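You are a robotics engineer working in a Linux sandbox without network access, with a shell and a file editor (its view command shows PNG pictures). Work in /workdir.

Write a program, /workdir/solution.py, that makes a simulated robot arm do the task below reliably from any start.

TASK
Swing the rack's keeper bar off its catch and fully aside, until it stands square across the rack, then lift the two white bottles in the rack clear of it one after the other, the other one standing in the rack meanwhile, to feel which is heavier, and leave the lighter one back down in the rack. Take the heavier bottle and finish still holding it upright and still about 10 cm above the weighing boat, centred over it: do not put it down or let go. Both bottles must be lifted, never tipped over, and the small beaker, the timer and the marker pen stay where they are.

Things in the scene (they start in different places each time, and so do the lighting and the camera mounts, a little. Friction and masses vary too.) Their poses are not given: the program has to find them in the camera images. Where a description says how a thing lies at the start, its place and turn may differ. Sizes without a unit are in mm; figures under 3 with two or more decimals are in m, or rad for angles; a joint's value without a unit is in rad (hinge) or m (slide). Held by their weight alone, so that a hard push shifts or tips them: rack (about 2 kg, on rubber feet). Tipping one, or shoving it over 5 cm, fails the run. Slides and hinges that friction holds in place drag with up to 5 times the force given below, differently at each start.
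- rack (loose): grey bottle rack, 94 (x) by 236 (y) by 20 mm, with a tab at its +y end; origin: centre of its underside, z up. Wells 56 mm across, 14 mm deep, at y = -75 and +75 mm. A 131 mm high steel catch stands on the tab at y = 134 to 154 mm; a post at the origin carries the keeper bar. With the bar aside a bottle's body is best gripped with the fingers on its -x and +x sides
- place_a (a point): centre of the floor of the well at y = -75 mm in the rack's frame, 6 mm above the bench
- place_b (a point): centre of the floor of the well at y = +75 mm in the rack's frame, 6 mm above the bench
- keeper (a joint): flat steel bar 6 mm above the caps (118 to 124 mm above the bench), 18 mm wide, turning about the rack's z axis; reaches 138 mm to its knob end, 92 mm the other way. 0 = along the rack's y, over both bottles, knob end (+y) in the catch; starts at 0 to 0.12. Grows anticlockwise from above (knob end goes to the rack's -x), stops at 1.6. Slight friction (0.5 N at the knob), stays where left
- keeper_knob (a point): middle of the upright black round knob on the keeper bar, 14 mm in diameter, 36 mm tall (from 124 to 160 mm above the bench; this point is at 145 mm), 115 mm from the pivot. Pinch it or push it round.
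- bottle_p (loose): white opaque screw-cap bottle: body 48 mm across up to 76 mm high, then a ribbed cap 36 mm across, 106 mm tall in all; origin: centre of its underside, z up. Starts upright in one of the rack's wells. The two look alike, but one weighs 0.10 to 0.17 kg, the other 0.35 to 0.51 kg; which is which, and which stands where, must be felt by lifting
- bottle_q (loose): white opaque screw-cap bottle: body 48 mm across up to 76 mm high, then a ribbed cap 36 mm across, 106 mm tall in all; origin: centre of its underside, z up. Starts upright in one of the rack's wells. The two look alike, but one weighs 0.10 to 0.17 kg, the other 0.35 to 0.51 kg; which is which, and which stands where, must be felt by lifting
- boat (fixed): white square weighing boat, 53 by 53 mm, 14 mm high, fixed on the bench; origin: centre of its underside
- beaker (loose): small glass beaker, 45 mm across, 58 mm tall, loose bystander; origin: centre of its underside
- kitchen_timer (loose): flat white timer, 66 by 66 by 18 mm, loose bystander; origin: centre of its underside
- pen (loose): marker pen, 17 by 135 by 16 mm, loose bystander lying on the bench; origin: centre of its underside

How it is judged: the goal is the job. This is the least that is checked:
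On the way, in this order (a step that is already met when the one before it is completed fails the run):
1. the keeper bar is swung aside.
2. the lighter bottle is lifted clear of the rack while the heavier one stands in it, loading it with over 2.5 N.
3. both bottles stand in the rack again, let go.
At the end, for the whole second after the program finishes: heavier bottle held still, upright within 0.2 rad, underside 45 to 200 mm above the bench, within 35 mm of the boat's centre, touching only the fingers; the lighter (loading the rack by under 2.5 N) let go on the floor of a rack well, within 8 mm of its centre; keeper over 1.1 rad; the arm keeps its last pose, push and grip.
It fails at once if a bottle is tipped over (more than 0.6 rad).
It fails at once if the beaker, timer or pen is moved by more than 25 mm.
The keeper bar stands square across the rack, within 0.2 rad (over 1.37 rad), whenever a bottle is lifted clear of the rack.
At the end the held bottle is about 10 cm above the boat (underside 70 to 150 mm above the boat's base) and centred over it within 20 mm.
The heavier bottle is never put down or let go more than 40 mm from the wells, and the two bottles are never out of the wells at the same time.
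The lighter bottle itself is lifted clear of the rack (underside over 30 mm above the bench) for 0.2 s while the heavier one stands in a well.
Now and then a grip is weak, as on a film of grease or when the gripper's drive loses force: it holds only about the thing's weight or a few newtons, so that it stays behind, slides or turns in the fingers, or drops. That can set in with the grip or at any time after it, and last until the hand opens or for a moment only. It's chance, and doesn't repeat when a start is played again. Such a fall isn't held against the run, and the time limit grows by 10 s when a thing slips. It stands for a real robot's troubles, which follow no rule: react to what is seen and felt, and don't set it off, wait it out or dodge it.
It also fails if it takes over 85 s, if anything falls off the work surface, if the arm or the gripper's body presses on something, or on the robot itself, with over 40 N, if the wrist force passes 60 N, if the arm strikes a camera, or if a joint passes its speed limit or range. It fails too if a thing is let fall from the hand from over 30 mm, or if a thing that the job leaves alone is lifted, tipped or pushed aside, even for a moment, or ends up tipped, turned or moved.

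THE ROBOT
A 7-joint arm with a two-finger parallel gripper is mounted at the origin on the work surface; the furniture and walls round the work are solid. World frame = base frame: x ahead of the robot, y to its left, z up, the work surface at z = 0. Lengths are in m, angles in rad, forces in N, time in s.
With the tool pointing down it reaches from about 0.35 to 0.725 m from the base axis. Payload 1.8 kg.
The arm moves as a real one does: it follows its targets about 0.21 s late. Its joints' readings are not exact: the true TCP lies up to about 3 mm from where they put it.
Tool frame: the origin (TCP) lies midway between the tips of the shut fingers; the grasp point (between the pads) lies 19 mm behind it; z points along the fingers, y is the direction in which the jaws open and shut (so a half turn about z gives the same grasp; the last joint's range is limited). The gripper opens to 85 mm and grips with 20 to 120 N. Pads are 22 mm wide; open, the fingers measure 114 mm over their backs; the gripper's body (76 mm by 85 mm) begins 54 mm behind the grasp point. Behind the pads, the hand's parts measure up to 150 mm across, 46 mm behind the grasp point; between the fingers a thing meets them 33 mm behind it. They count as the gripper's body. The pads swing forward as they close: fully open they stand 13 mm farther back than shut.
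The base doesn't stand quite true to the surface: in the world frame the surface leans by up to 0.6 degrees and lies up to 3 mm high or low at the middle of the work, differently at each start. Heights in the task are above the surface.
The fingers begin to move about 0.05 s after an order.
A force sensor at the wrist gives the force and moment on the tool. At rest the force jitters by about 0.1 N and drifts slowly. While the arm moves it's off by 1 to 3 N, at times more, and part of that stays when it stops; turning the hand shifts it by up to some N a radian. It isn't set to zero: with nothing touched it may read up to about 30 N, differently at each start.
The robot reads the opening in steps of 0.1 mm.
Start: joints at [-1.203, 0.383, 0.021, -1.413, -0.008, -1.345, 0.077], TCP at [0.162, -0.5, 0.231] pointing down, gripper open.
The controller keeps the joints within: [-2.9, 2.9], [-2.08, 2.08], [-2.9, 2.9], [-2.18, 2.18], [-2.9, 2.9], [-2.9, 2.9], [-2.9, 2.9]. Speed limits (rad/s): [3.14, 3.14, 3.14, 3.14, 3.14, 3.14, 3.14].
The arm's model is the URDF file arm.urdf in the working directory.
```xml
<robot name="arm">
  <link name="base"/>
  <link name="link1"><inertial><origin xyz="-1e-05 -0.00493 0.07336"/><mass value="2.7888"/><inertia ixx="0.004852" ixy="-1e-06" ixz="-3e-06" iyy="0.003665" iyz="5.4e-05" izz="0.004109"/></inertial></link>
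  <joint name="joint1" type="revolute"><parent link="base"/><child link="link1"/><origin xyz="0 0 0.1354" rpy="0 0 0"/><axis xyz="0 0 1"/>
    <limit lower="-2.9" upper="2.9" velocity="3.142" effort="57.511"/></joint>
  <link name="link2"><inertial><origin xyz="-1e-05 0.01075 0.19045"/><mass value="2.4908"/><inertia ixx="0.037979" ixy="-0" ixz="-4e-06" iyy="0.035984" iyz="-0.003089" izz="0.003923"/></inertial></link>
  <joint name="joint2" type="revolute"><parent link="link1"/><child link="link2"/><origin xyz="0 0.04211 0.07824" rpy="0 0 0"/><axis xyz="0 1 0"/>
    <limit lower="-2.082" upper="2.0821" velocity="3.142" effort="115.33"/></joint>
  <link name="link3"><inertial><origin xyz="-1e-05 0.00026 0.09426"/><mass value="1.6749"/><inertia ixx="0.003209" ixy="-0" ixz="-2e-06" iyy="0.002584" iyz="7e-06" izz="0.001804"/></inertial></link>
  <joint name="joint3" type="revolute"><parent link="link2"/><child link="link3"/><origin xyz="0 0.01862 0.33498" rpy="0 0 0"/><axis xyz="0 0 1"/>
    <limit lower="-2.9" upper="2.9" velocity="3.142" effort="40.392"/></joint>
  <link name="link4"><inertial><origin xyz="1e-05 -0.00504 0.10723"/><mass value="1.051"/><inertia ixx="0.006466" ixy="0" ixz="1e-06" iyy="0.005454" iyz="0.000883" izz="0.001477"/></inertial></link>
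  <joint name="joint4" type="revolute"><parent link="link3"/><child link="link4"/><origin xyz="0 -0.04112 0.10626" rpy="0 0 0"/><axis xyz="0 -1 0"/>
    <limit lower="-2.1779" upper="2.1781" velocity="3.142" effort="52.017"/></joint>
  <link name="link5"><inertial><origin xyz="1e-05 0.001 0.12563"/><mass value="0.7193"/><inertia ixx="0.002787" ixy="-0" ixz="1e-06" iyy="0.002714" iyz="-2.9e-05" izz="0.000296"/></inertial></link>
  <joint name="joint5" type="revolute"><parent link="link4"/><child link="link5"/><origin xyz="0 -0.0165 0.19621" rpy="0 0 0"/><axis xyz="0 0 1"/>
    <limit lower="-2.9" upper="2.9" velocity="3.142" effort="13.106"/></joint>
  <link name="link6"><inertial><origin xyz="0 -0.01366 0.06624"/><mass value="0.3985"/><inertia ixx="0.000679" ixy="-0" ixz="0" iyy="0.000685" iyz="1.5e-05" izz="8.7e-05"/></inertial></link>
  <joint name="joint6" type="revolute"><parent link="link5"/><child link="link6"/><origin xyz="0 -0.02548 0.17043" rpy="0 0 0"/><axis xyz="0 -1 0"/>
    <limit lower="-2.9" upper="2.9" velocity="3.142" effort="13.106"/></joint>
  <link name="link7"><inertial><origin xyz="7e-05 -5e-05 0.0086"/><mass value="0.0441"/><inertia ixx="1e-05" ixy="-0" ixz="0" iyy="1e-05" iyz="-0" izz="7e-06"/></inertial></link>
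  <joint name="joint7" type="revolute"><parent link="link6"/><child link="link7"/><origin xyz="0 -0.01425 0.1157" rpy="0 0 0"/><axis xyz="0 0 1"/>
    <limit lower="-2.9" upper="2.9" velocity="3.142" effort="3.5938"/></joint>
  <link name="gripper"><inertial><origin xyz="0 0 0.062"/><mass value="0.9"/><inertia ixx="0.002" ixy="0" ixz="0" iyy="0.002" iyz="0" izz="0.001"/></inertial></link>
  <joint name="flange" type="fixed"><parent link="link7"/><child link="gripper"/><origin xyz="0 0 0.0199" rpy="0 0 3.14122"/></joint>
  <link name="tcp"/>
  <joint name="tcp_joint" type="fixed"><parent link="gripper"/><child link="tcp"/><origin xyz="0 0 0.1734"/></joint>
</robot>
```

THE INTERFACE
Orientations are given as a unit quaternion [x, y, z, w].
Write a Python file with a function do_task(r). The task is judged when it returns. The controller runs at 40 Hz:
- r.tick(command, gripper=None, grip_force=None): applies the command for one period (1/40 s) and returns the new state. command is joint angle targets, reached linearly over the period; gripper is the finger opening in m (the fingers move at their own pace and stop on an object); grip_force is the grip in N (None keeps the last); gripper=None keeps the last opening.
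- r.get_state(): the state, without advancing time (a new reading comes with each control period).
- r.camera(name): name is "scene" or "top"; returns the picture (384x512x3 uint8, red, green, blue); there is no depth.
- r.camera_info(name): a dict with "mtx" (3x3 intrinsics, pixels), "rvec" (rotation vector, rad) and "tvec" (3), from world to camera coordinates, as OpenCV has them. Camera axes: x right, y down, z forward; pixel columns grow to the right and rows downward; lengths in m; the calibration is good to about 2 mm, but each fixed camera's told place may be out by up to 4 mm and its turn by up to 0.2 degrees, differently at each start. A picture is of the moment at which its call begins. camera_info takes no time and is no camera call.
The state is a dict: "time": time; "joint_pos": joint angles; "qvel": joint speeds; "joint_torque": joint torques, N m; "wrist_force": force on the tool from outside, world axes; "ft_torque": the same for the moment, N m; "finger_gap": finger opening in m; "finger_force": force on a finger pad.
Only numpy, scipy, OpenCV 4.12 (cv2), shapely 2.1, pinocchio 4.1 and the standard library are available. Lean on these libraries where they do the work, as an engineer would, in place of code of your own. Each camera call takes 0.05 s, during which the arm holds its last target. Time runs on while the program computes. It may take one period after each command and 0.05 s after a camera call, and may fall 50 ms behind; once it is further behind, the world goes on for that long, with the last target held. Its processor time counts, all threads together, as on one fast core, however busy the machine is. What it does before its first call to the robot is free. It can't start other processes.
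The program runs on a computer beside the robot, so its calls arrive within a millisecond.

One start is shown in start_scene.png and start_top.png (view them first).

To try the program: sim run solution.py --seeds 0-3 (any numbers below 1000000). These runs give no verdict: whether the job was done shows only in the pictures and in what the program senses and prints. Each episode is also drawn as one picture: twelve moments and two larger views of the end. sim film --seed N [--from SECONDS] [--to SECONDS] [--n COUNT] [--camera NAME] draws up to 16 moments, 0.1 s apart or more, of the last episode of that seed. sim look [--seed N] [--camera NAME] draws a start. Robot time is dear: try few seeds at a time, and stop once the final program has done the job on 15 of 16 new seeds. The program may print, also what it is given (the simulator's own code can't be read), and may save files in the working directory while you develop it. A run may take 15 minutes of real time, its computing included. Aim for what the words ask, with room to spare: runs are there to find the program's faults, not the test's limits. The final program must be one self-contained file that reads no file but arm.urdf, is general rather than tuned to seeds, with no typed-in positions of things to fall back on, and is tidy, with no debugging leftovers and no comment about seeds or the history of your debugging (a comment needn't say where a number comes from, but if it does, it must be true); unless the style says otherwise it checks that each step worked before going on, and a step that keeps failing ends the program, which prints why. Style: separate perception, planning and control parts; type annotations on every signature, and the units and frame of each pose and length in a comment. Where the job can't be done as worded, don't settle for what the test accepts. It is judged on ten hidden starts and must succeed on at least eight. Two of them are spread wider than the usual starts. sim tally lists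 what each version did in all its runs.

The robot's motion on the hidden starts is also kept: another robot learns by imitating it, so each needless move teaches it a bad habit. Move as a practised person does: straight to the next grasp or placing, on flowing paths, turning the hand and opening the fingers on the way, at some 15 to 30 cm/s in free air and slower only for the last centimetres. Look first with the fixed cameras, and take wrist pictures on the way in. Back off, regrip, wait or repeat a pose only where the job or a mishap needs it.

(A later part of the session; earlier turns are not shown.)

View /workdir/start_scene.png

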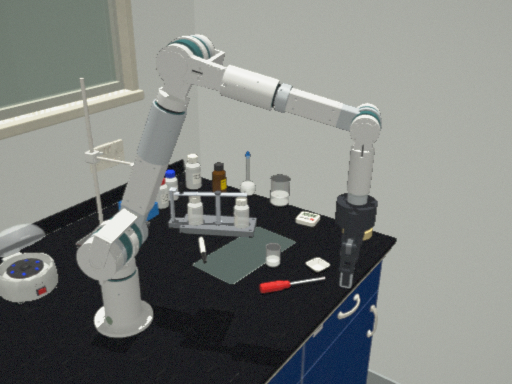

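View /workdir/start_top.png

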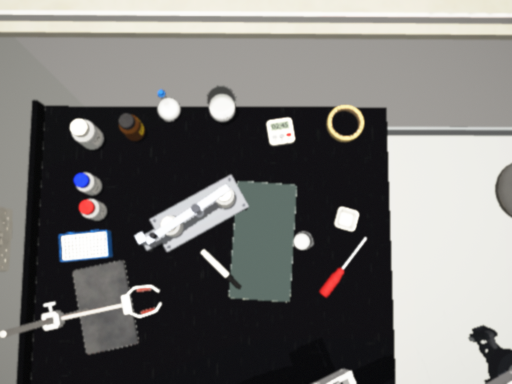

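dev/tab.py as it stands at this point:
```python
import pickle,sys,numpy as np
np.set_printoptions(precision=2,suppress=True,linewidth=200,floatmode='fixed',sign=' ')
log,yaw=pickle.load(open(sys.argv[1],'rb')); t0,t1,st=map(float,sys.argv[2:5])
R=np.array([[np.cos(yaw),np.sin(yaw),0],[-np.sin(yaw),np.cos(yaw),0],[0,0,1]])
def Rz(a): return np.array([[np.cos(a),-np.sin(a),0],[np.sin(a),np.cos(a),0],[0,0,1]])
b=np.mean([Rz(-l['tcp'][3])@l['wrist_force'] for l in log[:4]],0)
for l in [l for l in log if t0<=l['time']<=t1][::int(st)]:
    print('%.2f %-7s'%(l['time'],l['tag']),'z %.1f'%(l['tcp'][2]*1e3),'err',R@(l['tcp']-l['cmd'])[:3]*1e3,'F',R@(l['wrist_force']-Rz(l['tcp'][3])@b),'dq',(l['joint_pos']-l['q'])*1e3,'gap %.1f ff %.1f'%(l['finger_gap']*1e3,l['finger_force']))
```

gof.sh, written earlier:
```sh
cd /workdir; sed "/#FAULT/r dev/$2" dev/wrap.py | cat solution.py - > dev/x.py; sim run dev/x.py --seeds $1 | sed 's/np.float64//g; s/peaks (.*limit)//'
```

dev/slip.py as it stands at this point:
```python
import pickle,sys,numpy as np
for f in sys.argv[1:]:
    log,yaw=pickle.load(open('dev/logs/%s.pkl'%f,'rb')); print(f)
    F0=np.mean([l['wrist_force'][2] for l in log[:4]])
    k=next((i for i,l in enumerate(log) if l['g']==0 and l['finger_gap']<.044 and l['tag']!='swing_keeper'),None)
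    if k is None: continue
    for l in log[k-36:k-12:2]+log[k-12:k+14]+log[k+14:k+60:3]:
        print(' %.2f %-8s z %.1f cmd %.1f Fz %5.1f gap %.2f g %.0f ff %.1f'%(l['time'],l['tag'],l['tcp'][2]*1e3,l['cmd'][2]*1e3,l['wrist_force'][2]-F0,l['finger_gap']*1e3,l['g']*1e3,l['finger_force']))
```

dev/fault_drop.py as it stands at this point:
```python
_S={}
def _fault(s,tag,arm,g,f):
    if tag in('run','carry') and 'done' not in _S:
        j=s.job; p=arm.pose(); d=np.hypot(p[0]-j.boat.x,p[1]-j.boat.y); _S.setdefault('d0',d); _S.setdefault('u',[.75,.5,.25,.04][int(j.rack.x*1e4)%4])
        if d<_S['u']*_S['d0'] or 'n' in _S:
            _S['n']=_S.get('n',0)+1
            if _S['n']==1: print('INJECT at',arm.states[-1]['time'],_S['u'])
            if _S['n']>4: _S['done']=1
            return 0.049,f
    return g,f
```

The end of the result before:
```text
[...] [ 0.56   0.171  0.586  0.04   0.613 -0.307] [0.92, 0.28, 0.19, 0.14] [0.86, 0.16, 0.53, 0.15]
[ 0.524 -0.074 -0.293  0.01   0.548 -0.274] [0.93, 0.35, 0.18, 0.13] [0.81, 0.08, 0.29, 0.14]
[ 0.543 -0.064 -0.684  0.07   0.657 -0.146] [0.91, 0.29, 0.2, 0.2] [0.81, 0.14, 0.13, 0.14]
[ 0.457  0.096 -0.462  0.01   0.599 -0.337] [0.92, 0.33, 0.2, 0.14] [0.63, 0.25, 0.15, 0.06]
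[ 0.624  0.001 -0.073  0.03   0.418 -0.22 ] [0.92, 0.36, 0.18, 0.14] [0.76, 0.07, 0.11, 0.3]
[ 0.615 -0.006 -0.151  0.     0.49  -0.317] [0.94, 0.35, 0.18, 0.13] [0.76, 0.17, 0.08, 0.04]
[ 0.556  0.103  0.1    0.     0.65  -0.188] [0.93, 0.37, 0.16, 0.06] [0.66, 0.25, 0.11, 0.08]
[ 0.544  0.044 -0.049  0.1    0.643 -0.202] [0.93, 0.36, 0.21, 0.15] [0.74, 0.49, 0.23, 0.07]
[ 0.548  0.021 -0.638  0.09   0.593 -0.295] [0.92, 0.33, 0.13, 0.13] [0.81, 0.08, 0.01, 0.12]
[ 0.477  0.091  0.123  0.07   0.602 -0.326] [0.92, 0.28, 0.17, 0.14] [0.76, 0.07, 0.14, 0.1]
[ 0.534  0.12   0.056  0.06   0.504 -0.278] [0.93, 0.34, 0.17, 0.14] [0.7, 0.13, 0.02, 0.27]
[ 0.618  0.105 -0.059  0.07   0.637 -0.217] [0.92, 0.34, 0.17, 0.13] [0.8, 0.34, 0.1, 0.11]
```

```bash
cd /workdir; cat > dev/fault_mix.py <<'E'
_S={}
MODE='@'
def _tags():
    fr=_sys._getframe(1); t=[]
    while fr: t.append(fr.f_code.co_name); fr=fr.f_back
    return t
if MODE=='knob':
    _fr=find_rack
    def find_rack(v):
        k=_fr(v)
        if 'k' not in _S: _S['k']=1; _S['true']=k; return k.moved(0.017,0)
        return k
    _fk=find_keeper
    def find_keeper(v,k): return _fk(v,_S.pop('true',k))
def _fault(s,tag,arm,g,f):
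    j=s.job; p=arm.pose()
    if 'done' in _S: return g,f
    if MODE in('drop','cap') and 'carry' in _tags():
        d=np.hypot(p[0]-j.boat.x,p[1]-j.boat.y); _S.setdefault('d0',d)
        if d<(.04 if MODE=='drop' else .4)*_S['d0'] or 'n' in _S:
            _S['n']=_S.get('n',0)+1
            if _S['n']==1: print('INJECT at',arm.states[-1]['time'])
            if MODE=='drop':
                if _S['n']>4: _S['done']=1
                return 0.049,f
            if _S['n']>=2: _S['done']=1
            return 0.0483,f
    if MODE=='weigh' and tag=='weigh' and (p[2]>.1 or 'n' in _S):
        _S['n']=_S.get('n',0)+1
        if _S['n']>6: _S['done']=1; print('INJECT at',arm.states[-1]['time'])
        return 0.049,f
    if MODE=='rim' and tag=='weigh' and p[2]>.1:
        j.wells[0]=j.wells[0].moved(0.0,0.0065); _S['done']=1; print('INJECT rim')
    return g,f
E
t(){ sed "s/'@'/'$2'/" dev/fault_mix.py > dev/f.py; echo == $2; sh dev/gof.sh $1 f.py; }; t 17 drop; t 20 cap; t 21 rim; t 22 knob; t 23 weigh
```

```text
== drop
seed 17: ran (20.94 s, 0.29 s of it while the program computed)
  : {'wrist_N': 6.04, 'joint_speed': 0.56}
  printed:
    the bottles weigh 1.4 N and 4.1 N
    INJECT at 16.0333
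    the grip failed; taking the bottle anew
    giving up: the bottle slipped out of the hand and lies tipped over
    dev/logs/18686806.pkl rack 0.544 0.044 -0.05
seed 17 drawn, picture: /workdir/pics/film_39_17.png
1 run
== cap
seed 20: ran (22.02 s, 0.22 s of it while the program computed)
  : {'wrist_N': 7.35, 'joint_speed': 0.57}
  printed:
    the grip is failing; taking the bottle anew
    the bottles weigh 1.0 N and 3.7 N
    INJECT at 18.7917
    the bottle slid, and is held by its cap
    holding the heavier bottle over the boat
    dev/logs/18749031.pkl rack 0.610 0.096 0.31
seed 20 drawn, picture: /workdir/pics/film_40_20.png
1 run
== rim
seed 21: ran (23.83 s, 0.23 s of it while the program computed)
  : {'wrist_N': 14.48, 'joint_speed': 0.51}
  printed:
    INJECT rim
    the bottles weigh 1.6 N and 4.7 N
    holding the heavier bottle over the boat
    dev/logs/18790215.pkl rack 0.564 0.003 -0.67
seed 21 drawn, picture: /workdir/pics/film_41_21.png
1 run
== knob
seed 22: ran (25.41 s, 0.26 s of it while the program computed)
  : {'wrist_N': 20.33, 'joint_speed': 0.54}
  printed:
    the keeper was not felt to come all the way round; looking at it
    the bottles weigh 1.2 N and 4.5 N
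    holding the heavier bottle over the boat
    dev/logs/18835887.pkl rack 0.612 -0.003 -0.26
seed 22 drawn, picture: /workdir/pics/film_42_22.png
1 run
== weigh
seed 23: ran (27.23 s, 0.16 s of it while the program computed)
  : {'wrist_N': 7.03, 'joint_speed': 0.51}
  printed:
    the grip is failing; taking the bottle anew
    INJECT at 11.0333
    the grip is failing; taking the bottle anew
    the bottles weigh 5.2 N and 1.6 N
    holding the heavier bottle over the boat
    dev/logs/18883134.pkl rack 0.583 0.009 -0.65
seed 23 drawn, picture: /workdir/pics/film_43_23.png
1 run
```

```bash
cd /workdir; python dev/plot.py dev/logs/18790215.pkl 7; python - <<'E'
import cv2,numpy as np
cv2.imwrite('pics/a.png',np.vstack([cv2.imread('pics/film_%s.png'%n)[675:] for n in ('40_20','41_21','42_22','43_23')]))
E
python dev/tab.py dev/logs/18883134.pkl 7.3 10.3 2 | awk '{print $1,$2,$4,$(NF-2),$NF}' | column -c 200
```

View /workdir/pics/a.png

View /workdir/pics/plot.png

```text
bash: column: command not found
```

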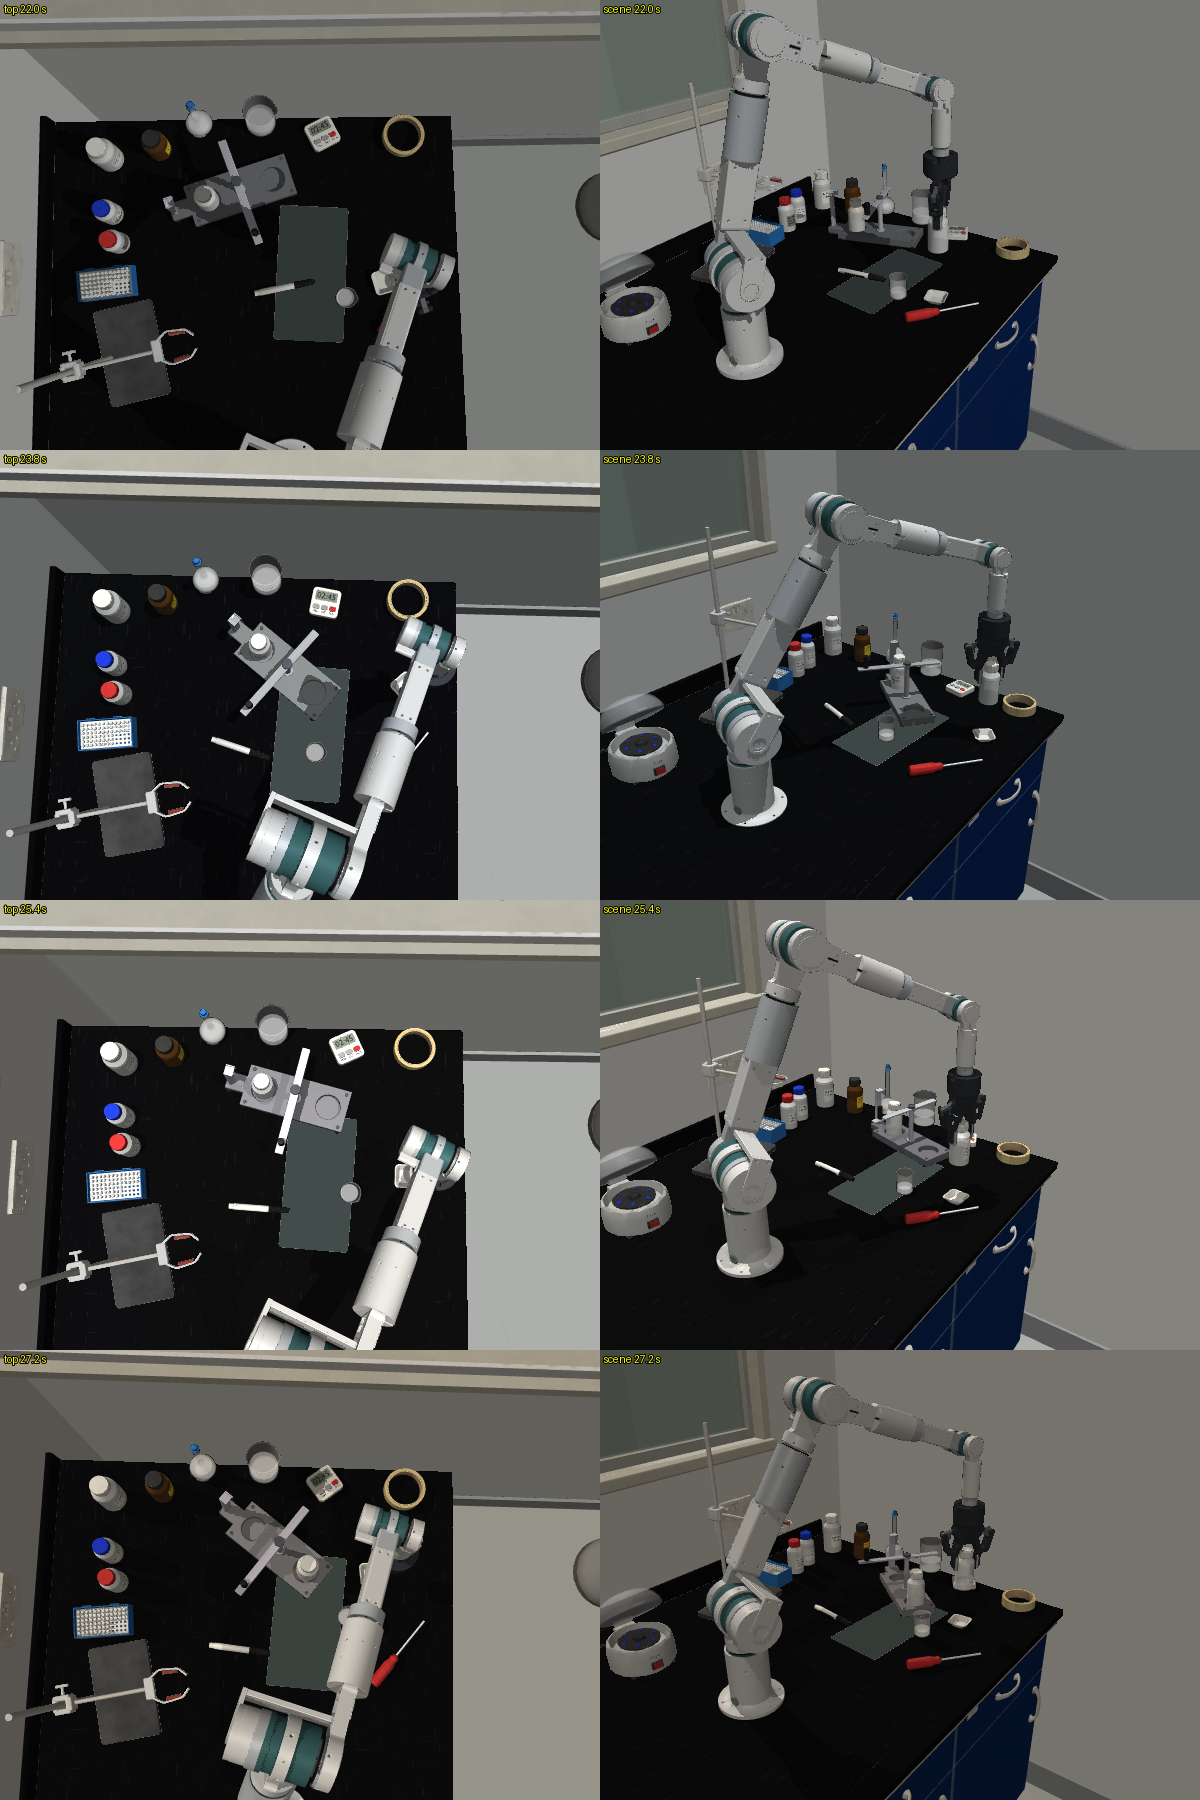

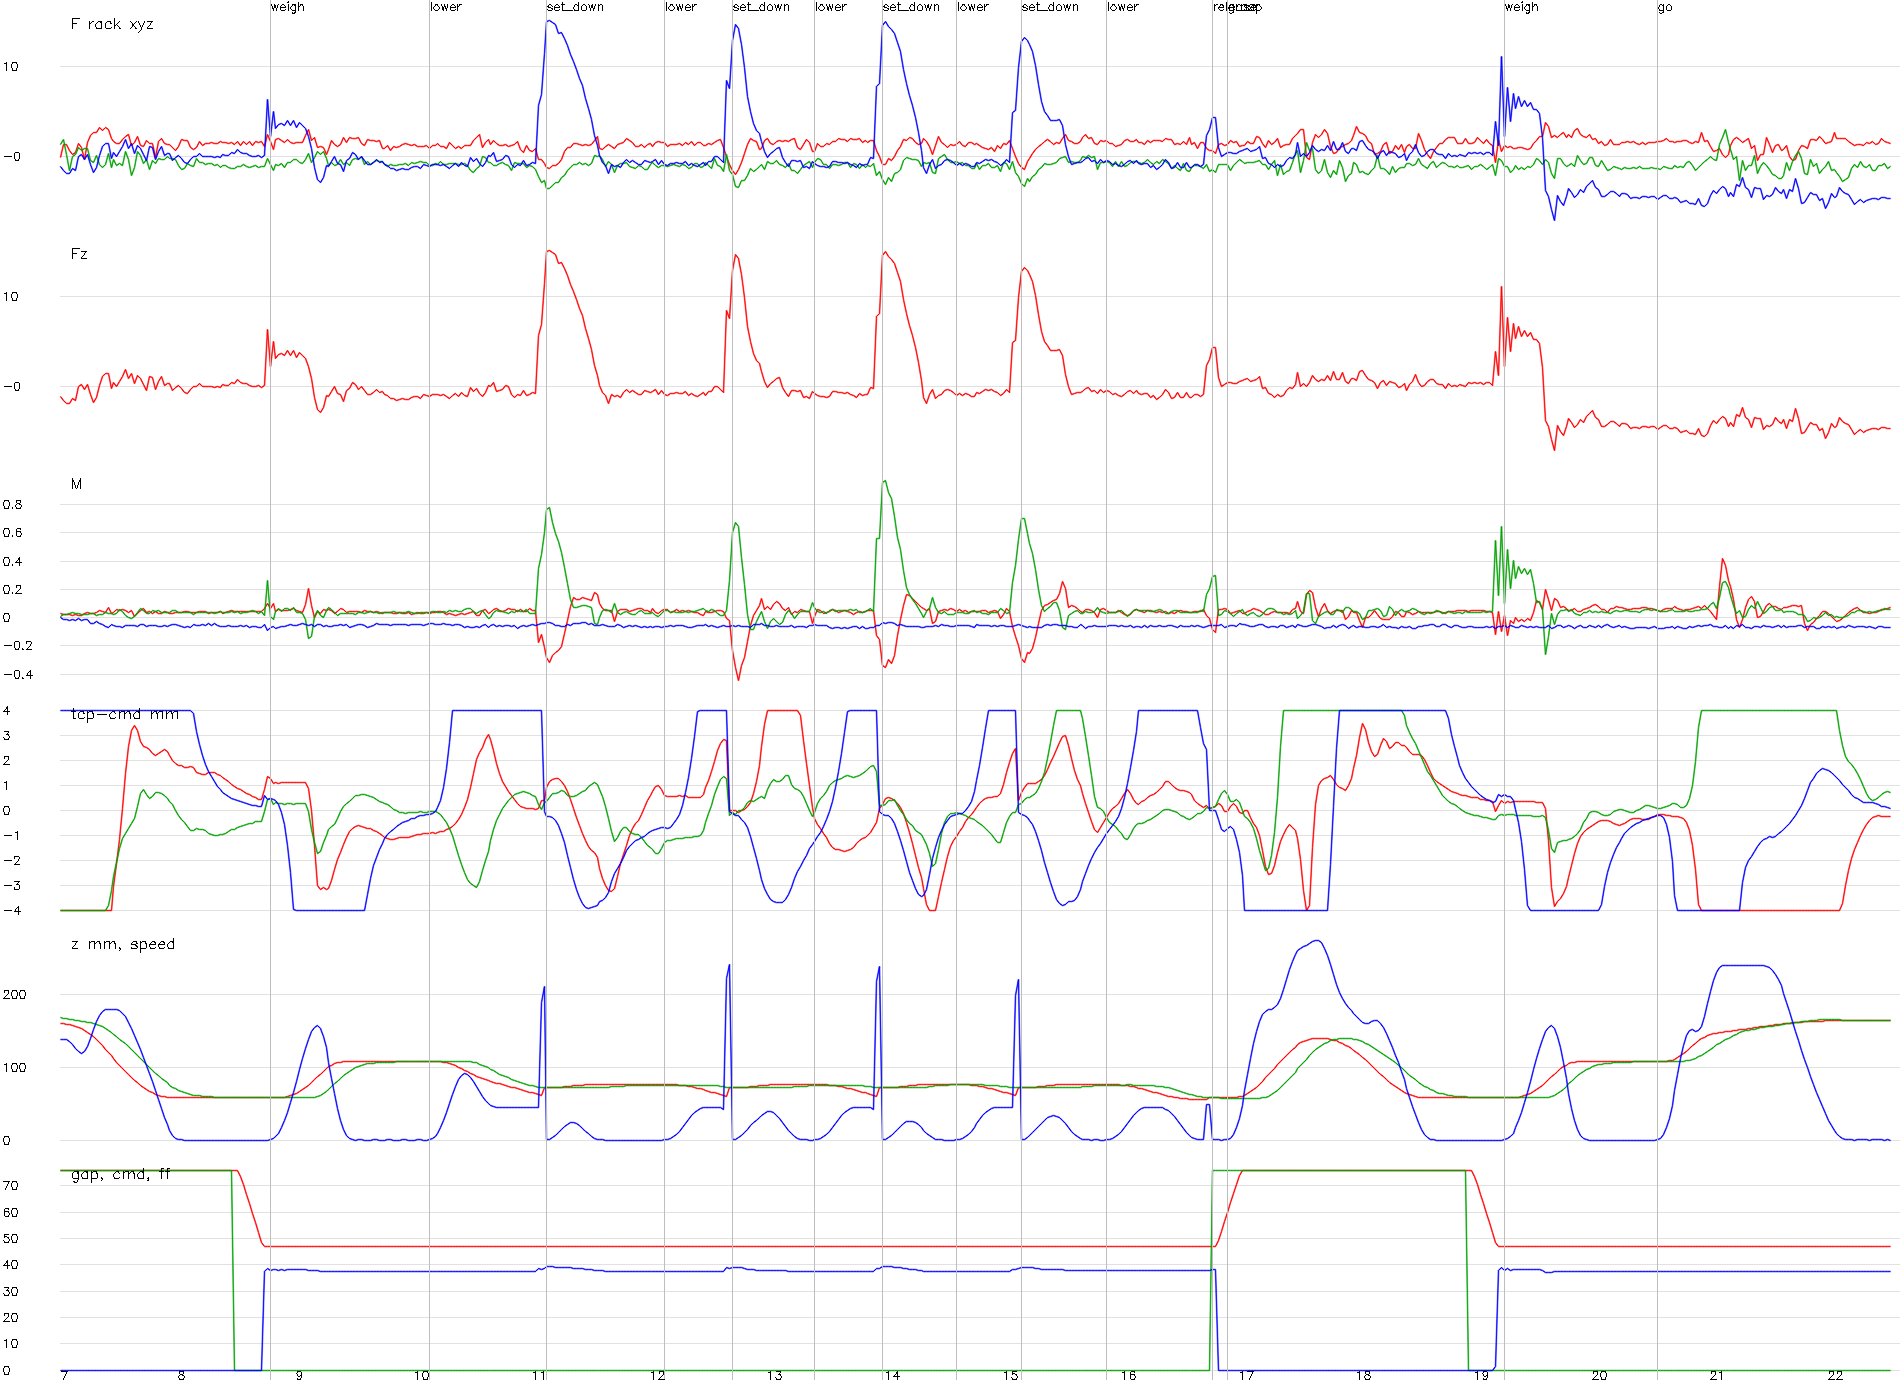

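```bash
cd /workdir; python - <<'E'
import pickle
for f in ('18749031','18883134'):
    log,_=pickle.load(open('dev/logs/%s.pkl'%f,'rb'))
    k=next(i for i in range(1,len(log)) if log[i-1]['tag']=='weigh' and log[i]['tag']!='weigh' and log[i]['tcp'][2]<.1)
    print(f,[(l['tag'][:2],round(l['tcp'][2]*1e3),round(l['finger_gap']*1e3,1),round(l['finger_force'])) for l in log[k-6:k+40:2]])
E
sed -i "s/tag in('run','carry')/tag in('go',)/; s/\[.75,.5,.25,.04\]\[int(j.rack.x\*1e4)%4\]/.25/" dev/fault_drop.py; sh dev/gof.sh 16 fault_drop.py
```

```text
18749031 [('we', 60, 46.8, 36), ('we', 65, 46.6, 36), ('we', 72, 46.1, 36), ('lo', 80, 43.7, 0), ('lo', 87, 35.9, 1), ('lo', 87, 34.6, 39), ('re', 85, 34.6, 42), ('re', 84, 40.5, 0), ('re', 84, 47.8, 0), ('re', 84, 55.2, 0), ('gr', 84, 62.5, 0), ('gr', 85, 69.6, 0), ('gr', 85, 75.4, 0), ('gr', 86, 76.0, 0), ('gr', 86, 76.0, 0), ('gr', 86, 76.0, 0), ('gr', 86, 76.0, 0), ('gr', 86, 76.0, 0), ('gr', 84, 76.0, 0), ('gr', 80, 76.0, 0), ('gr', 75, 76.0, 0), ('gr', 70, 76.0, 0), ('gr', 66, 76.0, 0)]
18883134 [('gr', 59, 46.8, 37), ('we', 59, 46.8, 38), ('we', 58, 48.5, 0), ('lo', 58, 49.0, 0), ('re', 58, 46.8, 38), ('re', 58, 49.3, 0), ('re', 57, 56.4, 0), ('gr', 58, 63.6, 0), ('gr', 57, 70.7, 0), ('gr', 58, 75.6, 0), ('gr', 58, 76.0, 0), ('gr', 58, 76.0, 0), ('gr', 58, 76.0, 0), ('gr', 58, 76.0, 0), ('gr', 59, 76.0, 0), ('gr', 62, 76.0, 0), ('gr', 64, 76.0, 0), ('gr', 64, 76.0, 0), ('gr', 64, 76.0, 0), ('gr', 64, 76.0, 0), ('gr', 64, 76.0, 0), ('gr', 64, 76.0, 0), ('gr', 63, 76.0, 0)]
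seed 16: ran (31.17 s, 0.28 s of it while the program computed)
  : {'wrist_N': 7.23, 'joint_speed': 0.62}
  printed:
    the bottles weigh 3.3 N and 1.6 N
    INJECT at 21.4083 0.25
    the grip failed; taking the bottle anew
    holding the heavier bottle over the boat
    dev/logs/18956070.pkl rack 0.477 0.091 0.12
seed 16 drawn, picture: /workdir/pics/film_44_16.png
1 run
```

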